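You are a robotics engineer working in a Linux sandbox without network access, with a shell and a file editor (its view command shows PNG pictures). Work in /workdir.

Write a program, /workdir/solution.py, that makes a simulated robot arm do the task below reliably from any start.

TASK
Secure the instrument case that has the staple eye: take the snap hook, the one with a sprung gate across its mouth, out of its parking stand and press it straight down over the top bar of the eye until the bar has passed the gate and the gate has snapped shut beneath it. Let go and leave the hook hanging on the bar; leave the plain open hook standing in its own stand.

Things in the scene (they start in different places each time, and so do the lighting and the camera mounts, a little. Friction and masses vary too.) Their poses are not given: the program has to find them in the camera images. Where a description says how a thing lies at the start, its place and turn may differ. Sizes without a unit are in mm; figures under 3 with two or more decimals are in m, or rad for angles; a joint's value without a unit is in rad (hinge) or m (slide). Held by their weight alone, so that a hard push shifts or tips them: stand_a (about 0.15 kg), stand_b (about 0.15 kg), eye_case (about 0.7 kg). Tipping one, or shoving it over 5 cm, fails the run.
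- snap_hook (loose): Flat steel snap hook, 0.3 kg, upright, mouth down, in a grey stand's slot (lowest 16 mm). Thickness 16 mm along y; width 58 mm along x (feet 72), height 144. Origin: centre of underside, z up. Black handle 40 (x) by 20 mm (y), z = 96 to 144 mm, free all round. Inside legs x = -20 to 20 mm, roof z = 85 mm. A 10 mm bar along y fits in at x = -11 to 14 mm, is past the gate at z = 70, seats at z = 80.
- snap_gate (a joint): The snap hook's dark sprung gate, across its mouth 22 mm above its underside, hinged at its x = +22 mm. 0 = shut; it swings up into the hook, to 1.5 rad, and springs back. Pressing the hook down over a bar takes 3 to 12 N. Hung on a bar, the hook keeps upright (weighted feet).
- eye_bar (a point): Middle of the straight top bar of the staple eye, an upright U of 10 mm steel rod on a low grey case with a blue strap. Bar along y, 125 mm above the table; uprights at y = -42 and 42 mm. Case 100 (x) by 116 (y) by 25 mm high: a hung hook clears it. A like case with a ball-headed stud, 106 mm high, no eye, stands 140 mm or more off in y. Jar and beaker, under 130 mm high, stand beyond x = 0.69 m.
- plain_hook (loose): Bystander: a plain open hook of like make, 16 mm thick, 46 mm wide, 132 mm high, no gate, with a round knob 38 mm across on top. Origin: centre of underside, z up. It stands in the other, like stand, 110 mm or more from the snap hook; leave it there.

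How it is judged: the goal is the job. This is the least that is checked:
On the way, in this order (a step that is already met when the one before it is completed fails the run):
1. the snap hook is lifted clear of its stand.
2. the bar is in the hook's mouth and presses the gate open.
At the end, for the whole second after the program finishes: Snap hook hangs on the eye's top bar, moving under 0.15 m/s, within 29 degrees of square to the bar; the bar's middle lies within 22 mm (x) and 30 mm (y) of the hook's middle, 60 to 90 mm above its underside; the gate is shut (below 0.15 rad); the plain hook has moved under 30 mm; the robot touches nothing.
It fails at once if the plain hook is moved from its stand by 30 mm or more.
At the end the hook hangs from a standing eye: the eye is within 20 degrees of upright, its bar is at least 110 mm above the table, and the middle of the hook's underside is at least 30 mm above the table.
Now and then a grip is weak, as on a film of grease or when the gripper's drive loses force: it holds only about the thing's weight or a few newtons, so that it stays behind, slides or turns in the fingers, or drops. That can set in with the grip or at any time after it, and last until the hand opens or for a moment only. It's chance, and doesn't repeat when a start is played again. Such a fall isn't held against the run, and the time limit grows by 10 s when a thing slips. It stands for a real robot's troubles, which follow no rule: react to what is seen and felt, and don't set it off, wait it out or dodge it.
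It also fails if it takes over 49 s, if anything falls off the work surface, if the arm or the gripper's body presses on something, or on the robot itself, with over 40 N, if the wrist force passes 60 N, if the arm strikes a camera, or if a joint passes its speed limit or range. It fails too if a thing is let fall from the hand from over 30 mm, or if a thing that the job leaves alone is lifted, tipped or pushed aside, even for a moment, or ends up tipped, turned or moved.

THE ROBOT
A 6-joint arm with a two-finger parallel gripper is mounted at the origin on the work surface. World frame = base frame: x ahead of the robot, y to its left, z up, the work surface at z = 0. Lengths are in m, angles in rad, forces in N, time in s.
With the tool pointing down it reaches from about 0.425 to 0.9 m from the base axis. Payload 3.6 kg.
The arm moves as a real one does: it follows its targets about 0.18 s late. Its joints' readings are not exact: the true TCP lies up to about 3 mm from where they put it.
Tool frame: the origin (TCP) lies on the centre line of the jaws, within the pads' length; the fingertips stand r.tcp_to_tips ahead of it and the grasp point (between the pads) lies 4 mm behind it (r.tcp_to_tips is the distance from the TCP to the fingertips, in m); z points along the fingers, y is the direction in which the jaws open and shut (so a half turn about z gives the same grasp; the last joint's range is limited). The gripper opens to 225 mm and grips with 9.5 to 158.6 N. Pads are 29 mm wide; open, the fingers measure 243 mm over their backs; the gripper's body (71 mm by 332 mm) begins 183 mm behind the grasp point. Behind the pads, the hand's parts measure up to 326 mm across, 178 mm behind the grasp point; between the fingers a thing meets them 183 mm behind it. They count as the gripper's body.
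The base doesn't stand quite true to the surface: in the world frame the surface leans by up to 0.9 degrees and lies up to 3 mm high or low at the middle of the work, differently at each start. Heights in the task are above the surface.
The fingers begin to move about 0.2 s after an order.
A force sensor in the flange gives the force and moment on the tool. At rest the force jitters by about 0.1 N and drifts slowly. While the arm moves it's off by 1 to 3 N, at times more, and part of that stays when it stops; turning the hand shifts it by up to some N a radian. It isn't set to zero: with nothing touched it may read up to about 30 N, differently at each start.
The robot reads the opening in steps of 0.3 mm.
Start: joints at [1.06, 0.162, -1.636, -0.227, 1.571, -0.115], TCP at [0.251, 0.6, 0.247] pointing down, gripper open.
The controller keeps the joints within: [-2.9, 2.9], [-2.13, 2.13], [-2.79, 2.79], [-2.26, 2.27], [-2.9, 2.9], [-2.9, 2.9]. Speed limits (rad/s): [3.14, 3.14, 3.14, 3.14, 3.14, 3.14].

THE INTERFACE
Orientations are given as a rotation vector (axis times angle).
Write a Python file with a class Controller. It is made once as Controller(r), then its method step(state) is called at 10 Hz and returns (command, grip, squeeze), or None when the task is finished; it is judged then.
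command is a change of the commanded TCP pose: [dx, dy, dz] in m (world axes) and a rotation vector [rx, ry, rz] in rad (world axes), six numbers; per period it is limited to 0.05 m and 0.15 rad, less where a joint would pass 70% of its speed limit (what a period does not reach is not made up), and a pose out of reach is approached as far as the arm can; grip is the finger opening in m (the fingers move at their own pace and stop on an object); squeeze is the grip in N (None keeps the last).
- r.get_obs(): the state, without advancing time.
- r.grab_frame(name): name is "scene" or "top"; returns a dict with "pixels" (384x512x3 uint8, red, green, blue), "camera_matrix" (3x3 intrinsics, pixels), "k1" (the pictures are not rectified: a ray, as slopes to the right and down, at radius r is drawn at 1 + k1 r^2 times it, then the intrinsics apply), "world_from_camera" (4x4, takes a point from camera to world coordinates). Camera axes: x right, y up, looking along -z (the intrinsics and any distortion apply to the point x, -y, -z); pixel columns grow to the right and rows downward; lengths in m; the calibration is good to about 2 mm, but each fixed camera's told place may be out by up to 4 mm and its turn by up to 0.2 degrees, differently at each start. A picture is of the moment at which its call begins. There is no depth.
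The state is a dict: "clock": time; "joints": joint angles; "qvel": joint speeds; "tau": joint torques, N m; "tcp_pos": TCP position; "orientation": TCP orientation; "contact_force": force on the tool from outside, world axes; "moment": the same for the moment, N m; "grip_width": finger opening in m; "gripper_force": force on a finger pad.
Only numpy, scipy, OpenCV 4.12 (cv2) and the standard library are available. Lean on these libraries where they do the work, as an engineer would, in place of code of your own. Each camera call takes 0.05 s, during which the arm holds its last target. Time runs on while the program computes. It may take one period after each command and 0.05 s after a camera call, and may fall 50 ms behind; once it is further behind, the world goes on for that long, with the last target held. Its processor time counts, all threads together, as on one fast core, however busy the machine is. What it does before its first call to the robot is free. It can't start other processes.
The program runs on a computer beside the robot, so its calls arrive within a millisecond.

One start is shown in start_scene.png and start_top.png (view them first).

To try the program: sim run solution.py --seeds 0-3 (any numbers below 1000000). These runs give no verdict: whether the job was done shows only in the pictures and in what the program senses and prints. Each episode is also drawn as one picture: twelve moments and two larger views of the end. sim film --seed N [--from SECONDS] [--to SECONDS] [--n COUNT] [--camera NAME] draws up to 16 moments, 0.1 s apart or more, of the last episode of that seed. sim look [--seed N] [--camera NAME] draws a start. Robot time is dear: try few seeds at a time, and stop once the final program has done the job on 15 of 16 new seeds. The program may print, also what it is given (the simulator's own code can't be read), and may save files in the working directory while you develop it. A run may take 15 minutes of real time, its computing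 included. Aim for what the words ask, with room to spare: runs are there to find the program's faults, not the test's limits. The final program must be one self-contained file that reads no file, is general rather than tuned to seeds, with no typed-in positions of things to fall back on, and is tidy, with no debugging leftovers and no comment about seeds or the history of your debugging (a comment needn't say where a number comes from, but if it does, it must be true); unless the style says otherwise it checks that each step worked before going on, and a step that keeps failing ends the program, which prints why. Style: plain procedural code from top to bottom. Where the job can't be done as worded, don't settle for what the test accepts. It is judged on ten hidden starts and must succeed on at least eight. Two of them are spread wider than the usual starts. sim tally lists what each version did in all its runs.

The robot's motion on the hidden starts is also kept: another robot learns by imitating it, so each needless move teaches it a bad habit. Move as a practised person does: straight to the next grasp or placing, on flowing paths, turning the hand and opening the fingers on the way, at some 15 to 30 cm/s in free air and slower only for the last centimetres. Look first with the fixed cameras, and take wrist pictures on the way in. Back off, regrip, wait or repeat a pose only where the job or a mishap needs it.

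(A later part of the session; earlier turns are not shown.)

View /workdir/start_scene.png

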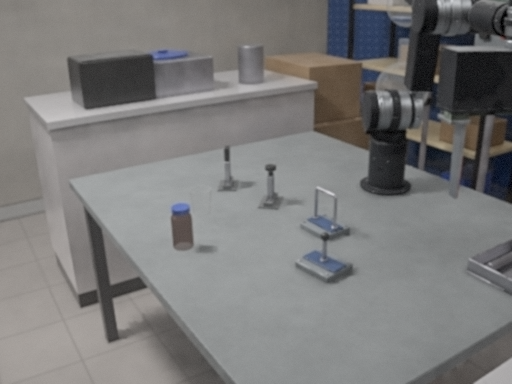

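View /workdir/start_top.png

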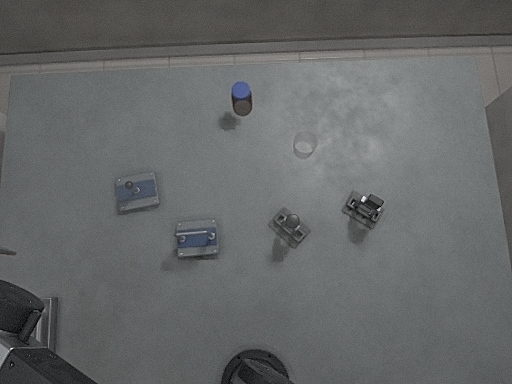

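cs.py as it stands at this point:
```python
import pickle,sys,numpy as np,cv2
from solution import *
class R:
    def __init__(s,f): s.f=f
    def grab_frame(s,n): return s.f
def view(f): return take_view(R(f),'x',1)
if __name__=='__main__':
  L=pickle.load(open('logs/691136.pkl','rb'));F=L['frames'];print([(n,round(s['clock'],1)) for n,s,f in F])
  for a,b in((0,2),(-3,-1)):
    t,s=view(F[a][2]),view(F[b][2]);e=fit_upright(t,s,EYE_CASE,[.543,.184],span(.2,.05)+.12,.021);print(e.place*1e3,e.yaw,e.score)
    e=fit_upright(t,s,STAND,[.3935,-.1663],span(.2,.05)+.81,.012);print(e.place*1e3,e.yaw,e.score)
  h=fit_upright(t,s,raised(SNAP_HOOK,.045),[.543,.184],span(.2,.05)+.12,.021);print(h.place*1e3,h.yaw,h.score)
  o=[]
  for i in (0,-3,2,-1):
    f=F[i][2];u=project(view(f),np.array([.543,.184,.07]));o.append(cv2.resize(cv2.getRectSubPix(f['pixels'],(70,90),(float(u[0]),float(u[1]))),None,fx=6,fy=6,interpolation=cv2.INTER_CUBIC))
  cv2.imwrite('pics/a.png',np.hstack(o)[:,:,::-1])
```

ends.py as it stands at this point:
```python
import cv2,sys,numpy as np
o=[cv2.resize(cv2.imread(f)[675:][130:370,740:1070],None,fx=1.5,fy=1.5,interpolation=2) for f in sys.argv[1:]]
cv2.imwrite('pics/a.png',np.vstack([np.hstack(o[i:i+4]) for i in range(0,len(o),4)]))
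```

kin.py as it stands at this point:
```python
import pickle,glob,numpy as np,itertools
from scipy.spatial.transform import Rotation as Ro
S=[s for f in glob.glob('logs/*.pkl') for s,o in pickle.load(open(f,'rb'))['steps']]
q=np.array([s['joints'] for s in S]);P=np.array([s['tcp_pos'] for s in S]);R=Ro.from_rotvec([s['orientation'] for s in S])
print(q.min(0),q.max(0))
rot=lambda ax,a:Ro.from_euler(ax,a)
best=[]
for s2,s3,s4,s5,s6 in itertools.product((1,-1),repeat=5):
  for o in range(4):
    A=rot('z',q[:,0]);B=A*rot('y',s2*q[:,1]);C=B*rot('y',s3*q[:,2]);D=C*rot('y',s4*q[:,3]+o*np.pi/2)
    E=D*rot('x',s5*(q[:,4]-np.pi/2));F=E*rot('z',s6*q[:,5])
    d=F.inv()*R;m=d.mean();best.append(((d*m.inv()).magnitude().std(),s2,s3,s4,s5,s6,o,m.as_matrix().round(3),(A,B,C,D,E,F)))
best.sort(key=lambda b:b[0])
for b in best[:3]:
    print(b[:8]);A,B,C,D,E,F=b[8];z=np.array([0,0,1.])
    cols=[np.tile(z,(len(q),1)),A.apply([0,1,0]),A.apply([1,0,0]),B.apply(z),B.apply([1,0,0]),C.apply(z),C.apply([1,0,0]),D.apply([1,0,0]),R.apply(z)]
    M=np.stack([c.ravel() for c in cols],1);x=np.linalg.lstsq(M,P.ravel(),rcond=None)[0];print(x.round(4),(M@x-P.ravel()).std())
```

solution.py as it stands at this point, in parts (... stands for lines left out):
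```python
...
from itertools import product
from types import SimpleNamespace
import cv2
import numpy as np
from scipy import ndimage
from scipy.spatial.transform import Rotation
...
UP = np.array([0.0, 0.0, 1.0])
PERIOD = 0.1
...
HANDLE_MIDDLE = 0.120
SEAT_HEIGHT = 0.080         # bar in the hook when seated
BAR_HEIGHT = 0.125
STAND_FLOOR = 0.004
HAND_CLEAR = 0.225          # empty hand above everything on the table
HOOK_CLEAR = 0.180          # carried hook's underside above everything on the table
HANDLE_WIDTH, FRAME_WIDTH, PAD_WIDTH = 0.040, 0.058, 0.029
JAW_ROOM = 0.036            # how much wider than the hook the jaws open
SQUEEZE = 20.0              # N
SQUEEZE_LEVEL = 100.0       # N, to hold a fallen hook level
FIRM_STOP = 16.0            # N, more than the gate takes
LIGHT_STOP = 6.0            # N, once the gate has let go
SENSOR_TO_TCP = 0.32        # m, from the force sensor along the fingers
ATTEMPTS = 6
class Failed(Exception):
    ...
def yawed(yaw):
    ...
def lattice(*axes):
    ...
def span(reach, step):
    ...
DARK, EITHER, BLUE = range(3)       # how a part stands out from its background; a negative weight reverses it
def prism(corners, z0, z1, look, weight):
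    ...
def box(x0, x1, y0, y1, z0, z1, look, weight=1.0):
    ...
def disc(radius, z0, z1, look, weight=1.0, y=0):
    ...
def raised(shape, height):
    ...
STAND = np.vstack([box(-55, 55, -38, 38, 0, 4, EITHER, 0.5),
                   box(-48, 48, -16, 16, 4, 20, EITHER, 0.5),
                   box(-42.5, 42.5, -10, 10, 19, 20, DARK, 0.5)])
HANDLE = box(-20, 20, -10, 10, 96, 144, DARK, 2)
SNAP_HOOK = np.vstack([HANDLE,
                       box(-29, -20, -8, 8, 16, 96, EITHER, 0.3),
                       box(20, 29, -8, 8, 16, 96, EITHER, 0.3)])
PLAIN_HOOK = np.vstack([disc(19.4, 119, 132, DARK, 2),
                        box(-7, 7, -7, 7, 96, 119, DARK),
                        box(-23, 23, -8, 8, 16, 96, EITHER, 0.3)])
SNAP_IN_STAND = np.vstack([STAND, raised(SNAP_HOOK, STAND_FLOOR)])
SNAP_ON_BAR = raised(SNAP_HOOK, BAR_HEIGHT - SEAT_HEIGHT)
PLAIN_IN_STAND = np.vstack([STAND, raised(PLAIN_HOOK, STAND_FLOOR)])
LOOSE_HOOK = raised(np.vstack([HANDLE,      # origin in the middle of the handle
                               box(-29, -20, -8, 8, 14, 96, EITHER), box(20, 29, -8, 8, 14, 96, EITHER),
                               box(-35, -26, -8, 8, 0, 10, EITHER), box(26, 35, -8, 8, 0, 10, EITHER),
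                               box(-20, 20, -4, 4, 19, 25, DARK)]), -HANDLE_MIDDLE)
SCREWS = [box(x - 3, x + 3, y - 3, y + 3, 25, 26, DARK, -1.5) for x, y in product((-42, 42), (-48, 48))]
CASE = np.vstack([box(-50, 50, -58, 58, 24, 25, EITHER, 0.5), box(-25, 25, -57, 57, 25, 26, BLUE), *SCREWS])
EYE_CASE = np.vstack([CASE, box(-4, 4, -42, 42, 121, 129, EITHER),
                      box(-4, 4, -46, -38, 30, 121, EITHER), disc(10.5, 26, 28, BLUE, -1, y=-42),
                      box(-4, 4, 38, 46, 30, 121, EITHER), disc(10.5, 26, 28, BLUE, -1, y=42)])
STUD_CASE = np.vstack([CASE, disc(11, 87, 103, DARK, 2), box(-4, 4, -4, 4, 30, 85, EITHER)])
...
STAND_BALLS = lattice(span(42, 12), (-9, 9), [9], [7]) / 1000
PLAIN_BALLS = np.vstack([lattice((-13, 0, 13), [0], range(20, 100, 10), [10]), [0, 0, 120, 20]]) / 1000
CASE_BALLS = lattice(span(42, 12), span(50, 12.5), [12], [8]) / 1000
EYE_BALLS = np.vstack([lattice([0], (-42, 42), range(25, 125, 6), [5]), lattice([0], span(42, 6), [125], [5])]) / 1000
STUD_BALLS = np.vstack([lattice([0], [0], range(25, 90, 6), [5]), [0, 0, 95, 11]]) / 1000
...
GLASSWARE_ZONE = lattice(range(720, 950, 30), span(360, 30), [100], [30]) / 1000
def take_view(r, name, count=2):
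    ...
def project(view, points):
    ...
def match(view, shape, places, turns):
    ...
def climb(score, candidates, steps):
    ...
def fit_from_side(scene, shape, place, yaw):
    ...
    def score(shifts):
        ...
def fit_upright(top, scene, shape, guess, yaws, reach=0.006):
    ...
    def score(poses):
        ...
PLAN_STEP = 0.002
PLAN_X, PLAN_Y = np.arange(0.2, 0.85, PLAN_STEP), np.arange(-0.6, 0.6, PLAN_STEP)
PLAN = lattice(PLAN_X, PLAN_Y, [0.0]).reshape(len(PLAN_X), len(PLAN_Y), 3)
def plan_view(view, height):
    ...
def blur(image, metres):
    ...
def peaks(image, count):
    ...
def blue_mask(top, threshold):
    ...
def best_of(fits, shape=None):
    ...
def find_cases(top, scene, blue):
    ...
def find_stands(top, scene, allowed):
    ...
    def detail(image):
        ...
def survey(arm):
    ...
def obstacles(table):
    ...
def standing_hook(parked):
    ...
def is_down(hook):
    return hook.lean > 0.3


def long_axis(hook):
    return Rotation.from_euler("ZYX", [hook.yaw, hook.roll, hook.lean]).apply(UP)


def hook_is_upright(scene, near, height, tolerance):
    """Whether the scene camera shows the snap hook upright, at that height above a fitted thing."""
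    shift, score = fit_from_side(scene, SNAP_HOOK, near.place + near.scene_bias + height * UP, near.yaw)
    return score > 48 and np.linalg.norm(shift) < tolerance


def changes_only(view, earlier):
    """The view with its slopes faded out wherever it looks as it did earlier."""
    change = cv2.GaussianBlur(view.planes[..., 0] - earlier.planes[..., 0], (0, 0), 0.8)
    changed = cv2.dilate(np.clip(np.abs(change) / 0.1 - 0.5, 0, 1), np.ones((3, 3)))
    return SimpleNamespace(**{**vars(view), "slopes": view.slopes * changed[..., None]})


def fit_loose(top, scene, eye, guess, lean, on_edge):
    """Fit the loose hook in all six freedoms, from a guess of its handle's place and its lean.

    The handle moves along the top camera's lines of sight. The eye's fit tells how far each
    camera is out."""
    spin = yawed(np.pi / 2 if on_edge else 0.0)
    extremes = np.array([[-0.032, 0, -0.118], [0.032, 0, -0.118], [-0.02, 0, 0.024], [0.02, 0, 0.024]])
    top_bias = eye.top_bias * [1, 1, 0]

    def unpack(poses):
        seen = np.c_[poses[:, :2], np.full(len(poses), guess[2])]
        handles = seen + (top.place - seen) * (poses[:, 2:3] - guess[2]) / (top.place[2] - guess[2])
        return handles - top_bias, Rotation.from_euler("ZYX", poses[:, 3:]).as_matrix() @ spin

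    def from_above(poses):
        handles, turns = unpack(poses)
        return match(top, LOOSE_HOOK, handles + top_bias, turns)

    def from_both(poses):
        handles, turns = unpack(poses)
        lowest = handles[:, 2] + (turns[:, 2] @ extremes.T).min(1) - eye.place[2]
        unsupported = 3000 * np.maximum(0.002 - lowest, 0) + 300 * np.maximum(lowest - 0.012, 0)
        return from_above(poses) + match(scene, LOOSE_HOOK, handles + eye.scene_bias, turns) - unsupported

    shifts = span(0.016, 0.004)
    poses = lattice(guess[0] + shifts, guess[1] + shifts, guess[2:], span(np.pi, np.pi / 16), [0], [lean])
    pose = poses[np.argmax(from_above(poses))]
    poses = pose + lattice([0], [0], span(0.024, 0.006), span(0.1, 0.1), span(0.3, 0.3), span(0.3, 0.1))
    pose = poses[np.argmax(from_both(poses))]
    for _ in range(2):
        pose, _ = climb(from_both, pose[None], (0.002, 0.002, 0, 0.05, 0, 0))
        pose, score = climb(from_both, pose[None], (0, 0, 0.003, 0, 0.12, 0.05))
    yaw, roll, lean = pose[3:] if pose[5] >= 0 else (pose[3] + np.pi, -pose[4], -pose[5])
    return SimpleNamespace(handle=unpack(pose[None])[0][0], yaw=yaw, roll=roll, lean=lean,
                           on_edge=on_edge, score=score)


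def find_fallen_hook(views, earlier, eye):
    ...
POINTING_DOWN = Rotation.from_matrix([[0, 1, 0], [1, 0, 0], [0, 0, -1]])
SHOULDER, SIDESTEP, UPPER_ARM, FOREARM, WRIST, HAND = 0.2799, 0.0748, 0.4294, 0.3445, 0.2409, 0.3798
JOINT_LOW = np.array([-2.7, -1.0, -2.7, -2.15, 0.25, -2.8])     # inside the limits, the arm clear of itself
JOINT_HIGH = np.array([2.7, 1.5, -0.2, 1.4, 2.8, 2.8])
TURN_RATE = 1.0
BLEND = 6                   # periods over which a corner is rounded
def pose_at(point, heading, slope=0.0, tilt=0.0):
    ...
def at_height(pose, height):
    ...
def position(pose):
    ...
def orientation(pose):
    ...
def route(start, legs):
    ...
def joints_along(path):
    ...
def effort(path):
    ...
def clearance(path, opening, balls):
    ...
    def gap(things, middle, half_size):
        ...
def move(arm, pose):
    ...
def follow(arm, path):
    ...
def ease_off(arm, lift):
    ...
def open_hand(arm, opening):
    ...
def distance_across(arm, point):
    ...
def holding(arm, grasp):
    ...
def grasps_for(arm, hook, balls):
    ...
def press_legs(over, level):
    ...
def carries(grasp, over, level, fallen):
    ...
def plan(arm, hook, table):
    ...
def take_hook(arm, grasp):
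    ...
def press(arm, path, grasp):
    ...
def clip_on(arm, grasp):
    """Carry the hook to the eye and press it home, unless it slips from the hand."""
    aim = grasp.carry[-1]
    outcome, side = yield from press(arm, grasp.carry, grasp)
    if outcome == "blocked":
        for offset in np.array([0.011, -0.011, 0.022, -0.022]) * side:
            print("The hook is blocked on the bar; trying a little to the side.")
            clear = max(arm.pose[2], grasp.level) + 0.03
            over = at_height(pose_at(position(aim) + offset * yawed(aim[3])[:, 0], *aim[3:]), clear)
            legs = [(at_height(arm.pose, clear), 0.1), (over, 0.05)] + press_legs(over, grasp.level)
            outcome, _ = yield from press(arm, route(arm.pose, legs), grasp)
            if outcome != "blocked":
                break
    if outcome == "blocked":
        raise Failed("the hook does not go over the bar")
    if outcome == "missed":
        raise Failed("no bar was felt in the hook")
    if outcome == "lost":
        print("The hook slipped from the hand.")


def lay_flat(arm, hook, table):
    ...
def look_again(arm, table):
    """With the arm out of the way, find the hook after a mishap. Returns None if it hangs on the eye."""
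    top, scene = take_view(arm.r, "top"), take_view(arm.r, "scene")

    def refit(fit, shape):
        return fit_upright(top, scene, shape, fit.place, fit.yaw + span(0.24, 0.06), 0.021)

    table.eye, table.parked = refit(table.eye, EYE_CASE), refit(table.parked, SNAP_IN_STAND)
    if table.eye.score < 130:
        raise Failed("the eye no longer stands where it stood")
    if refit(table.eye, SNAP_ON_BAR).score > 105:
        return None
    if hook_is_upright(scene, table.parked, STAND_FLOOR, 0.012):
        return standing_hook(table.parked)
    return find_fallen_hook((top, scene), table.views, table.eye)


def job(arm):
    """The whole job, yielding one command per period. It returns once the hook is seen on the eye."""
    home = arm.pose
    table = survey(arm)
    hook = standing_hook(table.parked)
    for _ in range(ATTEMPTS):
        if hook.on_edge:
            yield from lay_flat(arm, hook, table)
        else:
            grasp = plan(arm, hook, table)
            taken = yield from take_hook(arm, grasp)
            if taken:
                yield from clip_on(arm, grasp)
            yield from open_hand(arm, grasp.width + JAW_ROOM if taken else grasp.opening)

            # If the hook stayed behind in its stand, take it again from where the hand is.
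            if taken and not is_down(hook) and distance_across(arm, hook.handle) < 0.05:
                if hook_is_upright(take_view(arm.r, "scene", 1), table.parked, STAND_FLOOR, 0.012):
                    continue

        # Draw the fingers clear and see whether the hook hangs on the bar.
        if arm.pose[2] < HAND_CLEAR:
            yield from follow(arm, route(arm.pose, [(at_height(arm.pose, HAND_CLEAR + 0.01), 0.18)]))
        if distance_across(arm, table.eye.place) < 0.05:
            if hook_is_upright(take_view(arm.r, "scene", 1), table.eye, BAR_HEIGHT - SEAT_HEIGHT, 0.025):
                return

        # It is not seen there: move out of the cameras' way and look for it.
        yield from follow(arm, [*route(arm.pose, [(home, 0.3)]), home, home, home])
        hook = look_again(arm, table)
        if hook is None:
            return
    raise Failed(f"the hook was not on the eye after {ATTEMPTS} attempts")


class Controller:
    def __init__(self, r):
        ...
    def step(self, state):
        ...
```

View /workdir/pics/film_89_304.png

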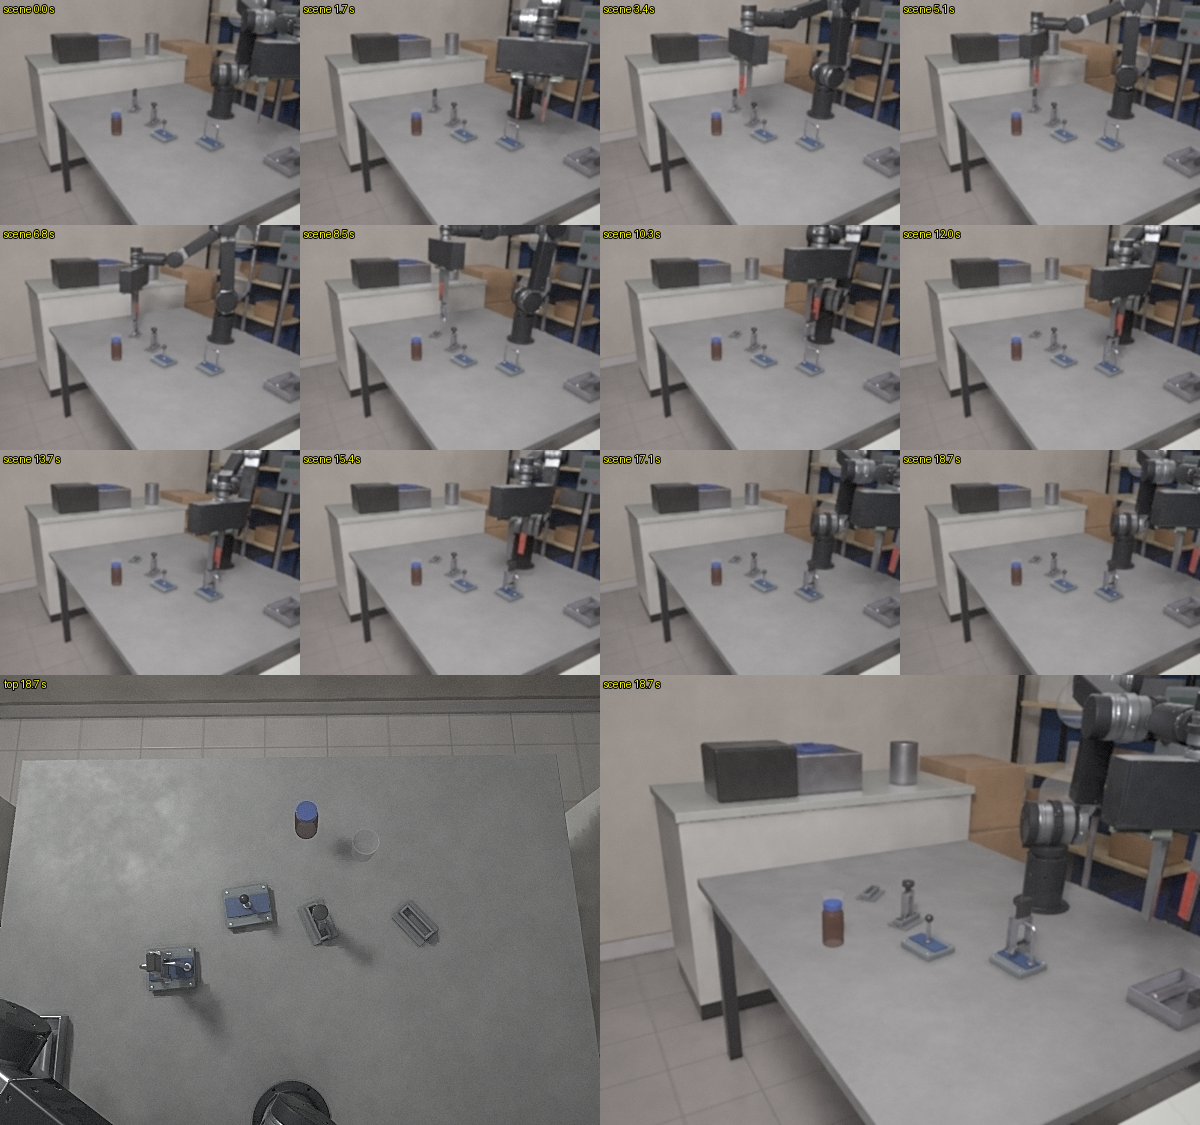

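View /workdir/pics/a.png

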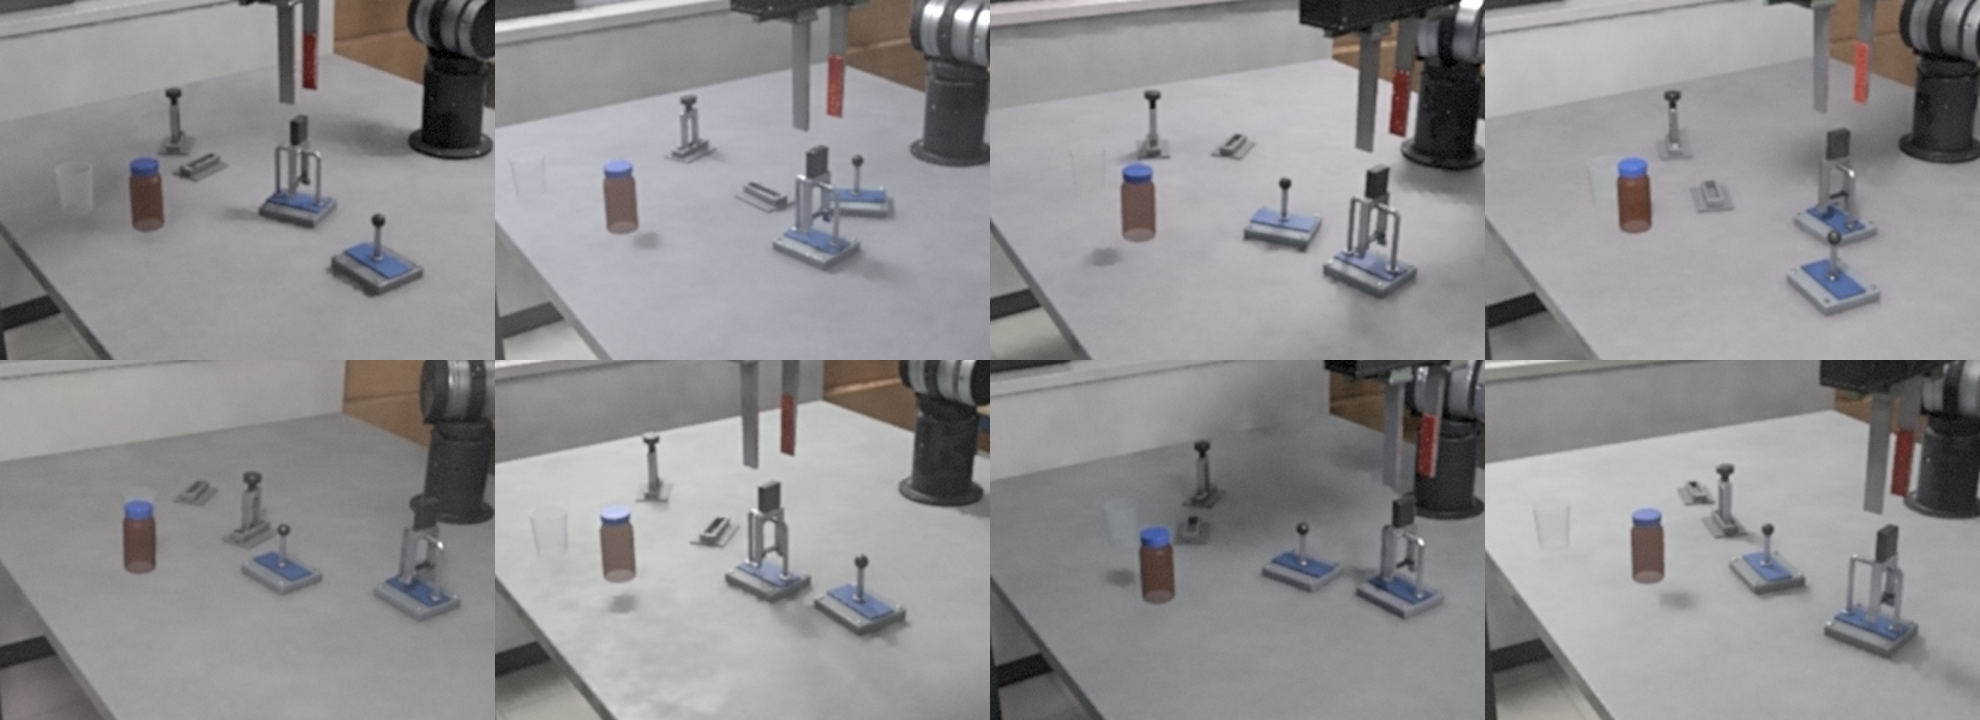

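```bash
cd /workdir; (cat solution.py; echo "DROP=None"; cat wrap.py) > dev.py; sim run dev.py --seeds 304 | grep LOG; cat > hc.py <<'E'
from cs import *
import glob
class R2:
    def __init__(s,F): s.F=list(F)
    def grab_frame(s,n): return s.F.pop(0)[2]
HUNG=raised(LOOSE_HOOK,HANDLE_MIDDLE)
for f in sorted(glob.glob('logs/*.pkl')):
    L=pickle.load(open(f,'rb'));F=L['frames'];T=survey(SimpleNamespace(r=R2(F),state=L['steps'][0][0]));e=T.eye;o=[]
    for k,(n,st,fr) in enumerate(F[4:],4):
        if n=='scene' and not(F[k-1][0]=='scene' and st['clock']-F[k-1][1]['clock']<.1):
            v=view(fr);p=e.place+e.scene_bias+.045*UP;near=np.linalg.norm(st['tcp_pos'][:2]-e.place[:2])<.05
            o.append('%s%3.0f/%3.0f/%3.0f'%('*' if near else ' ',fit_from_side(v,SNAP_HOOK,p,e.yaw)[1],fit_from_side(v,HUNG,p,e.yaw)[1],fit_from_side(changes_only(v,T.views[1]),HUNG,p,e.yaw)[1]))
    print(f[5:11],' | '.join(o))
E
python3 hc.py
```

```text
    LOG 079130
059649   15/ 43/ 41 |   17/ 45/ 26
079130 * 37/ 69/ 61 |   46/ 78/ 75
102585 * 91/143/138
188543 * 83/139/131
229580 * 82/137/130
311788 *101/173/172
321377 * 72/120/118
445491    9/ 39/ 37 |   12/ 35/ 34
477524 * 59/ 97/ 90
511145   15/ 34/  9 |   15/ 34/  4
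644488 * 93/158/158
691136 * 92/154/147
699358 * 82/144/146
707684   18/ 66/ 57 |   19/ 60/ 50 | * 90/136/132
714396   11/ 27/  0 |   12/ 28/  0 | * 48/ 84/ 76 |   59/103/ 94
748910 * 13/ 39/ 21 |   12/ 38/ 23 |   12/ 28/ 11 | * 85/140/139
845539   11/ 32/ 31 |   12/ 29/ 30 | * 85/142/140
919748 * 86/144/141
938855    9/ 27/  4 |   10/ 27/  4 | * 62/ 92/ 85
960570 * 81/136/136
976804   22/ 57/  0 | * 99/169/169
991538 * 75/124/121
```

```bash
cd /workdir; python3 - <<'E'
s=open('solution.py').read()
def rep(a,b):
    global s
    assert a in s,a
    s=s.replace(a,b)
def between(a,b,new):
    global s
    i=s.index(a);j=s.index(b,i);s=s[:i]+new+s[j:]
between('def hook_is_upright','def changes_only','''def hook_is_parked(scene, parked):
    """Whether the scene camera shows the snap hook upright in its stand."""
    shift, score = fit_from_side(scene, SNAP_HOOK, parked.place + parked.scene_bias + STAND_FLOOR * UP, parked.yaw)
    return score > 48 and np.linalg.norm(shift) < 0.012


''')
rep('def fit_loose','''def hook_hangs(scene, table, felt_seated):
    """Whether the scene camera shows the snap hook on the eye. A seat that was felt needs less proof."""
    eye = table.eye
    handle = eye.place + eye.scene_bias + (BAR_HEIGHT - SEAT_HEIGHT + HANDLE_MIDDLE) * UP
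    _, score = fit_from_side(changes_only(scene, table.views[1]), LOOSE_HOOK, handle, eye.yaw)
    return score > (45 if felt_seated else 80)


def fit_loose''')
rep('hook_is_upright(scene, table.parked, STAND_FLOOR, 0.012)','hook_is_parked(scene, table.parked)')
rep('and press it home, unless it slips from the hand."""','and press it home. Returns False if it slips from the hand."""')
rep('''        print("The hook slipped from the hand.")
''','''        print("The hook slipped from the hand.")
    return outcome == "seated"
''')
between('        if hook.on_edge:\n            yield from lay_flat','        # It is not seen there','''        seated = False
        if hook.on_edge:
            yield from lay_flat(arm, hook, table)
        else:
            grasp = plan(arm, hook, table)
            taken = yield from take_hook(arm, grasp)
            if taken:
                seated = yield from clip_on(arm, grasp)
            yield from open_hand(arm, grasp.width + JAW_ROOM if taken else grasp.opening)

            # If the hook stayed behind in its stand, take it again from where the hand is.
            if taken and not is_down(hook) and distance_across(arm, hook.handle) < 0.05:
                if hook_is_parked(take_view(arm.r, "scene", 1), table.parked):
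                    continue

        # Draw the fingers clear and see whether the hook hangs on the bar.
        if arm.pose[2] < HAND_CLEAR:
            yield from follow(arm, route(arm.pose, [(at_height(arm.pose, HAND_CLEAR + 0.01), 0.18)]))
        if distance_across(arm, table.eye.place) < 0.05 and hook_hangs(take_view(arm.r, "scene", 1), table, seated):
            return

''')
open('solution.py','w').write(s)
E
grep -n hook_is_upright solution.py; sim run solution.py --seeds 400-407 | grep -v -E "printed|drawn" | sed 's/peaks.*: {/{/'; python3 ends.py pics/film_*_40[0-7].png
```

View /workdir/pics/a.png

```text
seed 400: ran (15.44 s, 0.39 s of it while the program computed)
  {'wrist_N': 23.99, 'joint_speed': 0.21}
    The snap hook hangs on the eye.
seed 401: ran (18.03 s, 0.48 s of it while the program computed)
  {'wrist_N': 13.82, 'joint_speed': 0.21}
    The snap hook hangs on the eye.
seed 402: ran (16.87 s, 0.42 s of it while the program computed)
  {'wrist_N': 22.73, 'joint_speed': 0.21}
    The snap hook hangs on the eye.
seed 403: ran (14.56 s, 0.41 s of it while the program computed)
  {'wrist_N': 20.84, 'joint_speed': 0.4}
    The snap hook hangs on the eye.
seed 404: ran (17.55 s, 0.5 s of it while the program computed)
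  {'wrist_N': 17.89, 'joint_speed': 0.2}
    The snap hook hangs on the eye.
seed 405: ran (15.62 s, 0.38 s of it while the program computed)
  {'wrist_N': 20.93, 'joint_speed': 0.21}
    The snap hook hangs on the eye.
seed 406: ran (16.66 s, 0.41 s of it while the program computed)
  {'wrist_N': 24.35, 'joint_speed': 0.19}
    The snap hook hangs on the eye.
seed 407: ran (17.25 s, 0.5 s of it while the program computed)
  {'wrist_N': 19.35, 'joint_speed': 0.2}
    The snap hook hangs on the eye.
8 run
```

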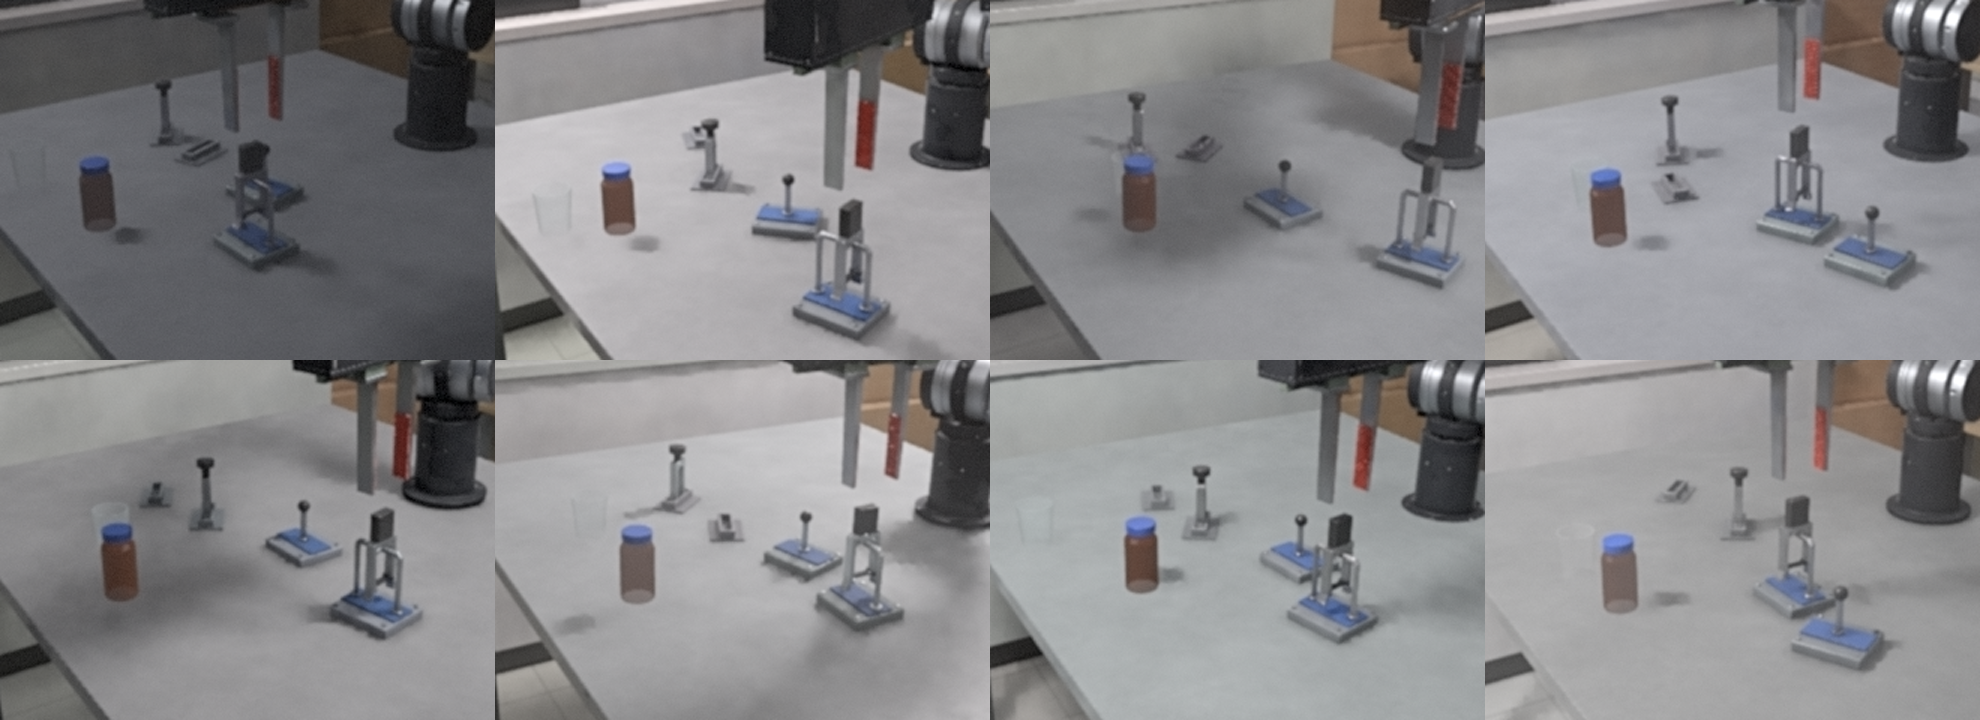

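```bash
cd /workdir; sim run solution.py --seeds 408-415 | grep -v -E "printed|drawn" | sed 's/peaks.*: {/{/'; python3 ends.py pics/film_*_40[89].png pics/film_*_41[0-5].png; sim tally | tail -9
```

View /workdir/pics/a.png

```text
seed 408: ran (15.83 s, 0.48 s of it while the program computed)
  {'wrist_N': 17.22, 'joint_speed': 0.21}
    The snap hook hangs on the eye.
seed 409: ran (17.07 s, 0.42 s of it while the program computed)
  {'wrist_N': 13.36, 'joint_speed': 0.21}
    The snap hook hangs on the eye.
seed 410: ran (16.56 s, 0.41 s of it while the program computed)
  {'wrist_N': 25.03, 'joint_speed': 0.2}
    The snap hook hangs on the eye.
seed 411: ran (16.1 s, 0.45 s of it while the program computed)
  {'wrist_N': 23.05, 'joint_speed': 0.21}
    The snap hook hangs on the eye.
seed 412: ran (20.57 s, 0.38 s of it while the program computed)
  {'wrist_N': 23.34, 'joint_speed': 0.2}
    The hook slipped from the hand.
    The snap hook hangs on the eye.
seed 413: ran (16.42 s, 0.47 s of it while the program computed)
  {'wrist_N': 19.91, 'joint_speed': 0.19}
    The snap hook hangs on the eye.
seed 414: ran (17.14 s, 0.49 s of it while the program computed)
  {'wrist_N': 20.83, 'joint_speed': 0.19}
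    The snap hook hangs on the eye.
seed 415: ran (16.67 s, 0.42 s of it while the program computed)
  {'wrist_N': 19.0, 'joint_speed': 0.21}
    The snap hook hangs on the eye.
8 run
version 8, dev.py: 4 runs, on seeds 6,20,22-23; peak wrist force 34 N, highest fall 148 mm, largest shift of a thing to be left alone 6 mm
version 9, dev.py: 8 runs, on seeds 100-107; peak wrist force 25 N, highest fall 0 mm, largest shift of a thing to be left alone 6 mm
version 10, probe.py: 30 runs, on seeds 200-229; peak wrist force 0 N, highest fall 0 mm, largest shift of a thing to be left alone 0 mm
version 11, dev.py: 3 runs, on seeds 4,22-23; peak wrist force 13 N, highest fall 159 mm, largest shift of a thing to be left alone 6 mm
version 12, dev.py: 2 runs, on seeds 104,106; peak wrist force 22 N, highest fall 0 mm, largest shift of a thing to be left alone 3 mm
version 13, dev.py: 3 runs, on seeds 100,102,106; peak wrist force 30 N, highest fall 9 mm, largest shift of a thing to be left alone 4 mm
version 14, solution.py: 8 runs, on seeds 300-307; peak wrist force 24 N, highest fall 0 mm, largest shift of a thing to be left alone 5 mm
version 15, dev.py: 1 runs, on seeds 304; peak wrist force 16 N, highest fall 0 mm, largest shift of a thing to be left alone 4 mm
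version 16, solution.py as it stands: 16 runs, on seeds 400-415; peak wrist force 25 N, highest fall 0 mm, largest shift of a thing to be left alone 6 mm
```

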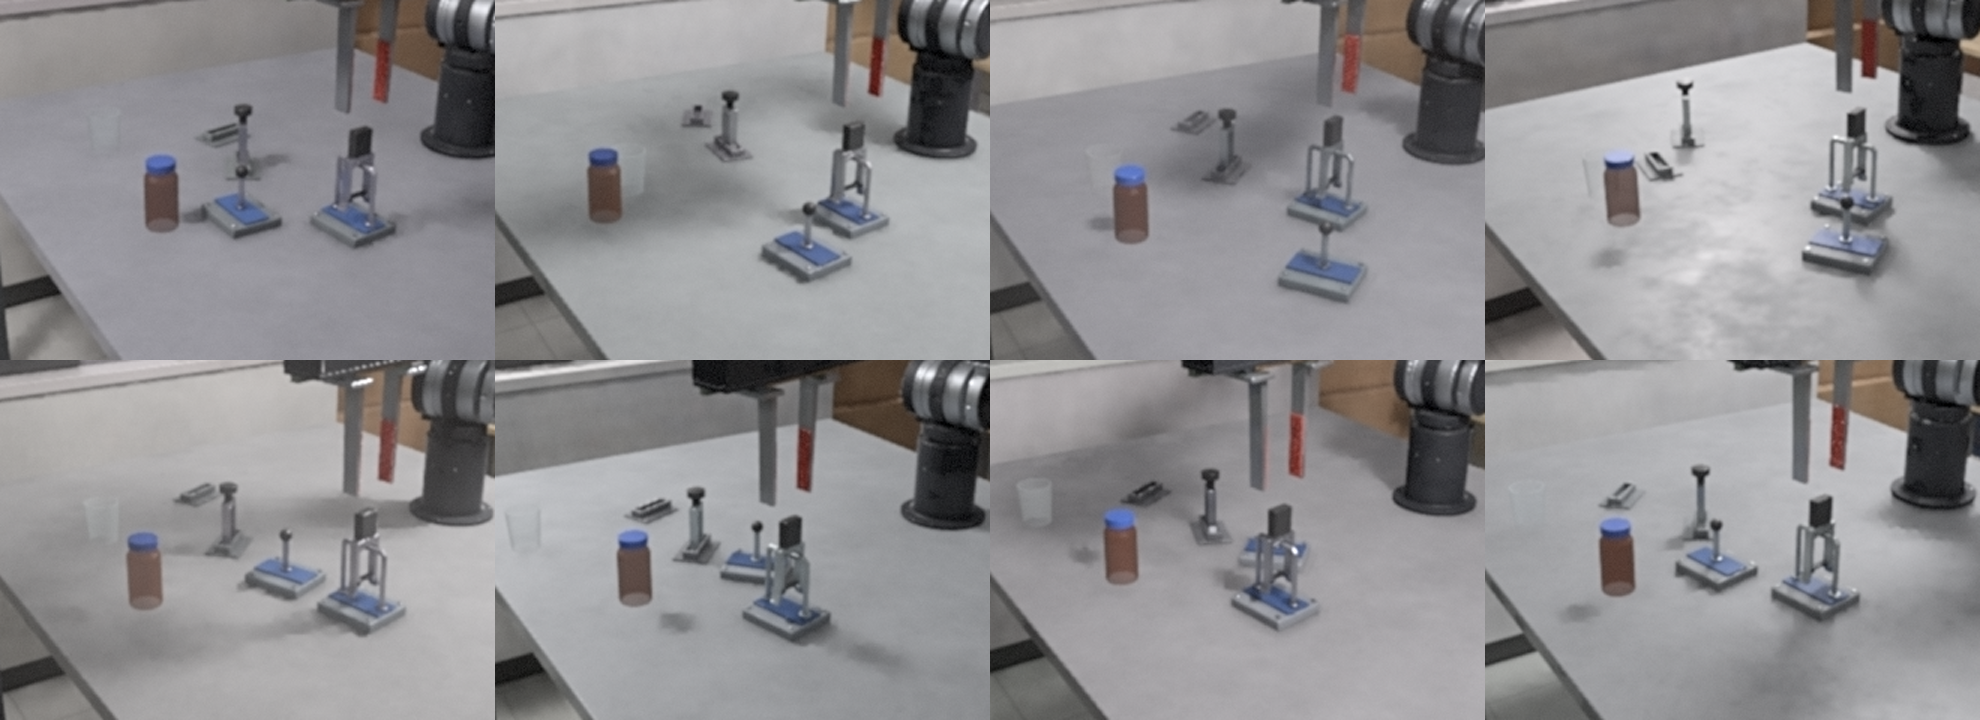

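```bash
cd /workdir; cat > sh.py <<'E'
from cs import *
class R2:
    def __init__(s,F): s.F=list(F)
    def grab_frame(s,n): return s.F.pop(0)[2]
for nm in '079130 102585 188543 229580 644488 691136 699358 919748'.split():
    L=pickle.load(open(f'logs/{nm}.pkl','rb'));F=L['frames'];T=survey(SimpleNamespace(r=R2(F),state=L['steps'][0][0]))
    v=view([f for n,s,f in F if n=='scene'][-1]);o=[]
    for k,fit,sh in(('plain',T.plain,PLAIN_IN_STAND),('stud',T.stud,STUD_CASE),('own stand',T.parked,STAND),('eye',T.eye,EYE_CASE)):
        a,b=(fit_from_side(w,sh,fit.place+fit.scene_bias,fit.yaw)[0] for w in(T.views[1],v));o.append('%s %.1f'%(k,1e3*np.linalg.norm(a-b)))
    print(nm,o)
E
python3 sh.py; grep -c DBG solution.py; awk 'length>120' solution.py
```

```text
079130 ['plain 0.0', 'stud 0.2', 'own stand 2.9', 'eye 4.0']
102585 ['plain 1.4', 'stud 0.6', 'own stand 3.0', 'eye 0.5']
188543 ['plain 0.4', 'stud 0.4', 'own stand 3.7', 'eye 4.7']
229580 ['plain 0.5', 'stud 0.0', 'own stand 3.8', 'eye 3.8']
644488 ['plain 0.1', 'stud 0.6', 'own stand 20.0', 'eye 1.9']
691136 ['plain 0.0', 'stud 0.1', 'own stand 3.4', 'eye 4.4']
699358 ['plain 1.2', 'stud 0.4', 'own stand 2.7', 'eye 5.0']
919748 ['plain 0.4', 'stud 0.4', 'own stand 3.5', 'eye 0.4']
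0
```

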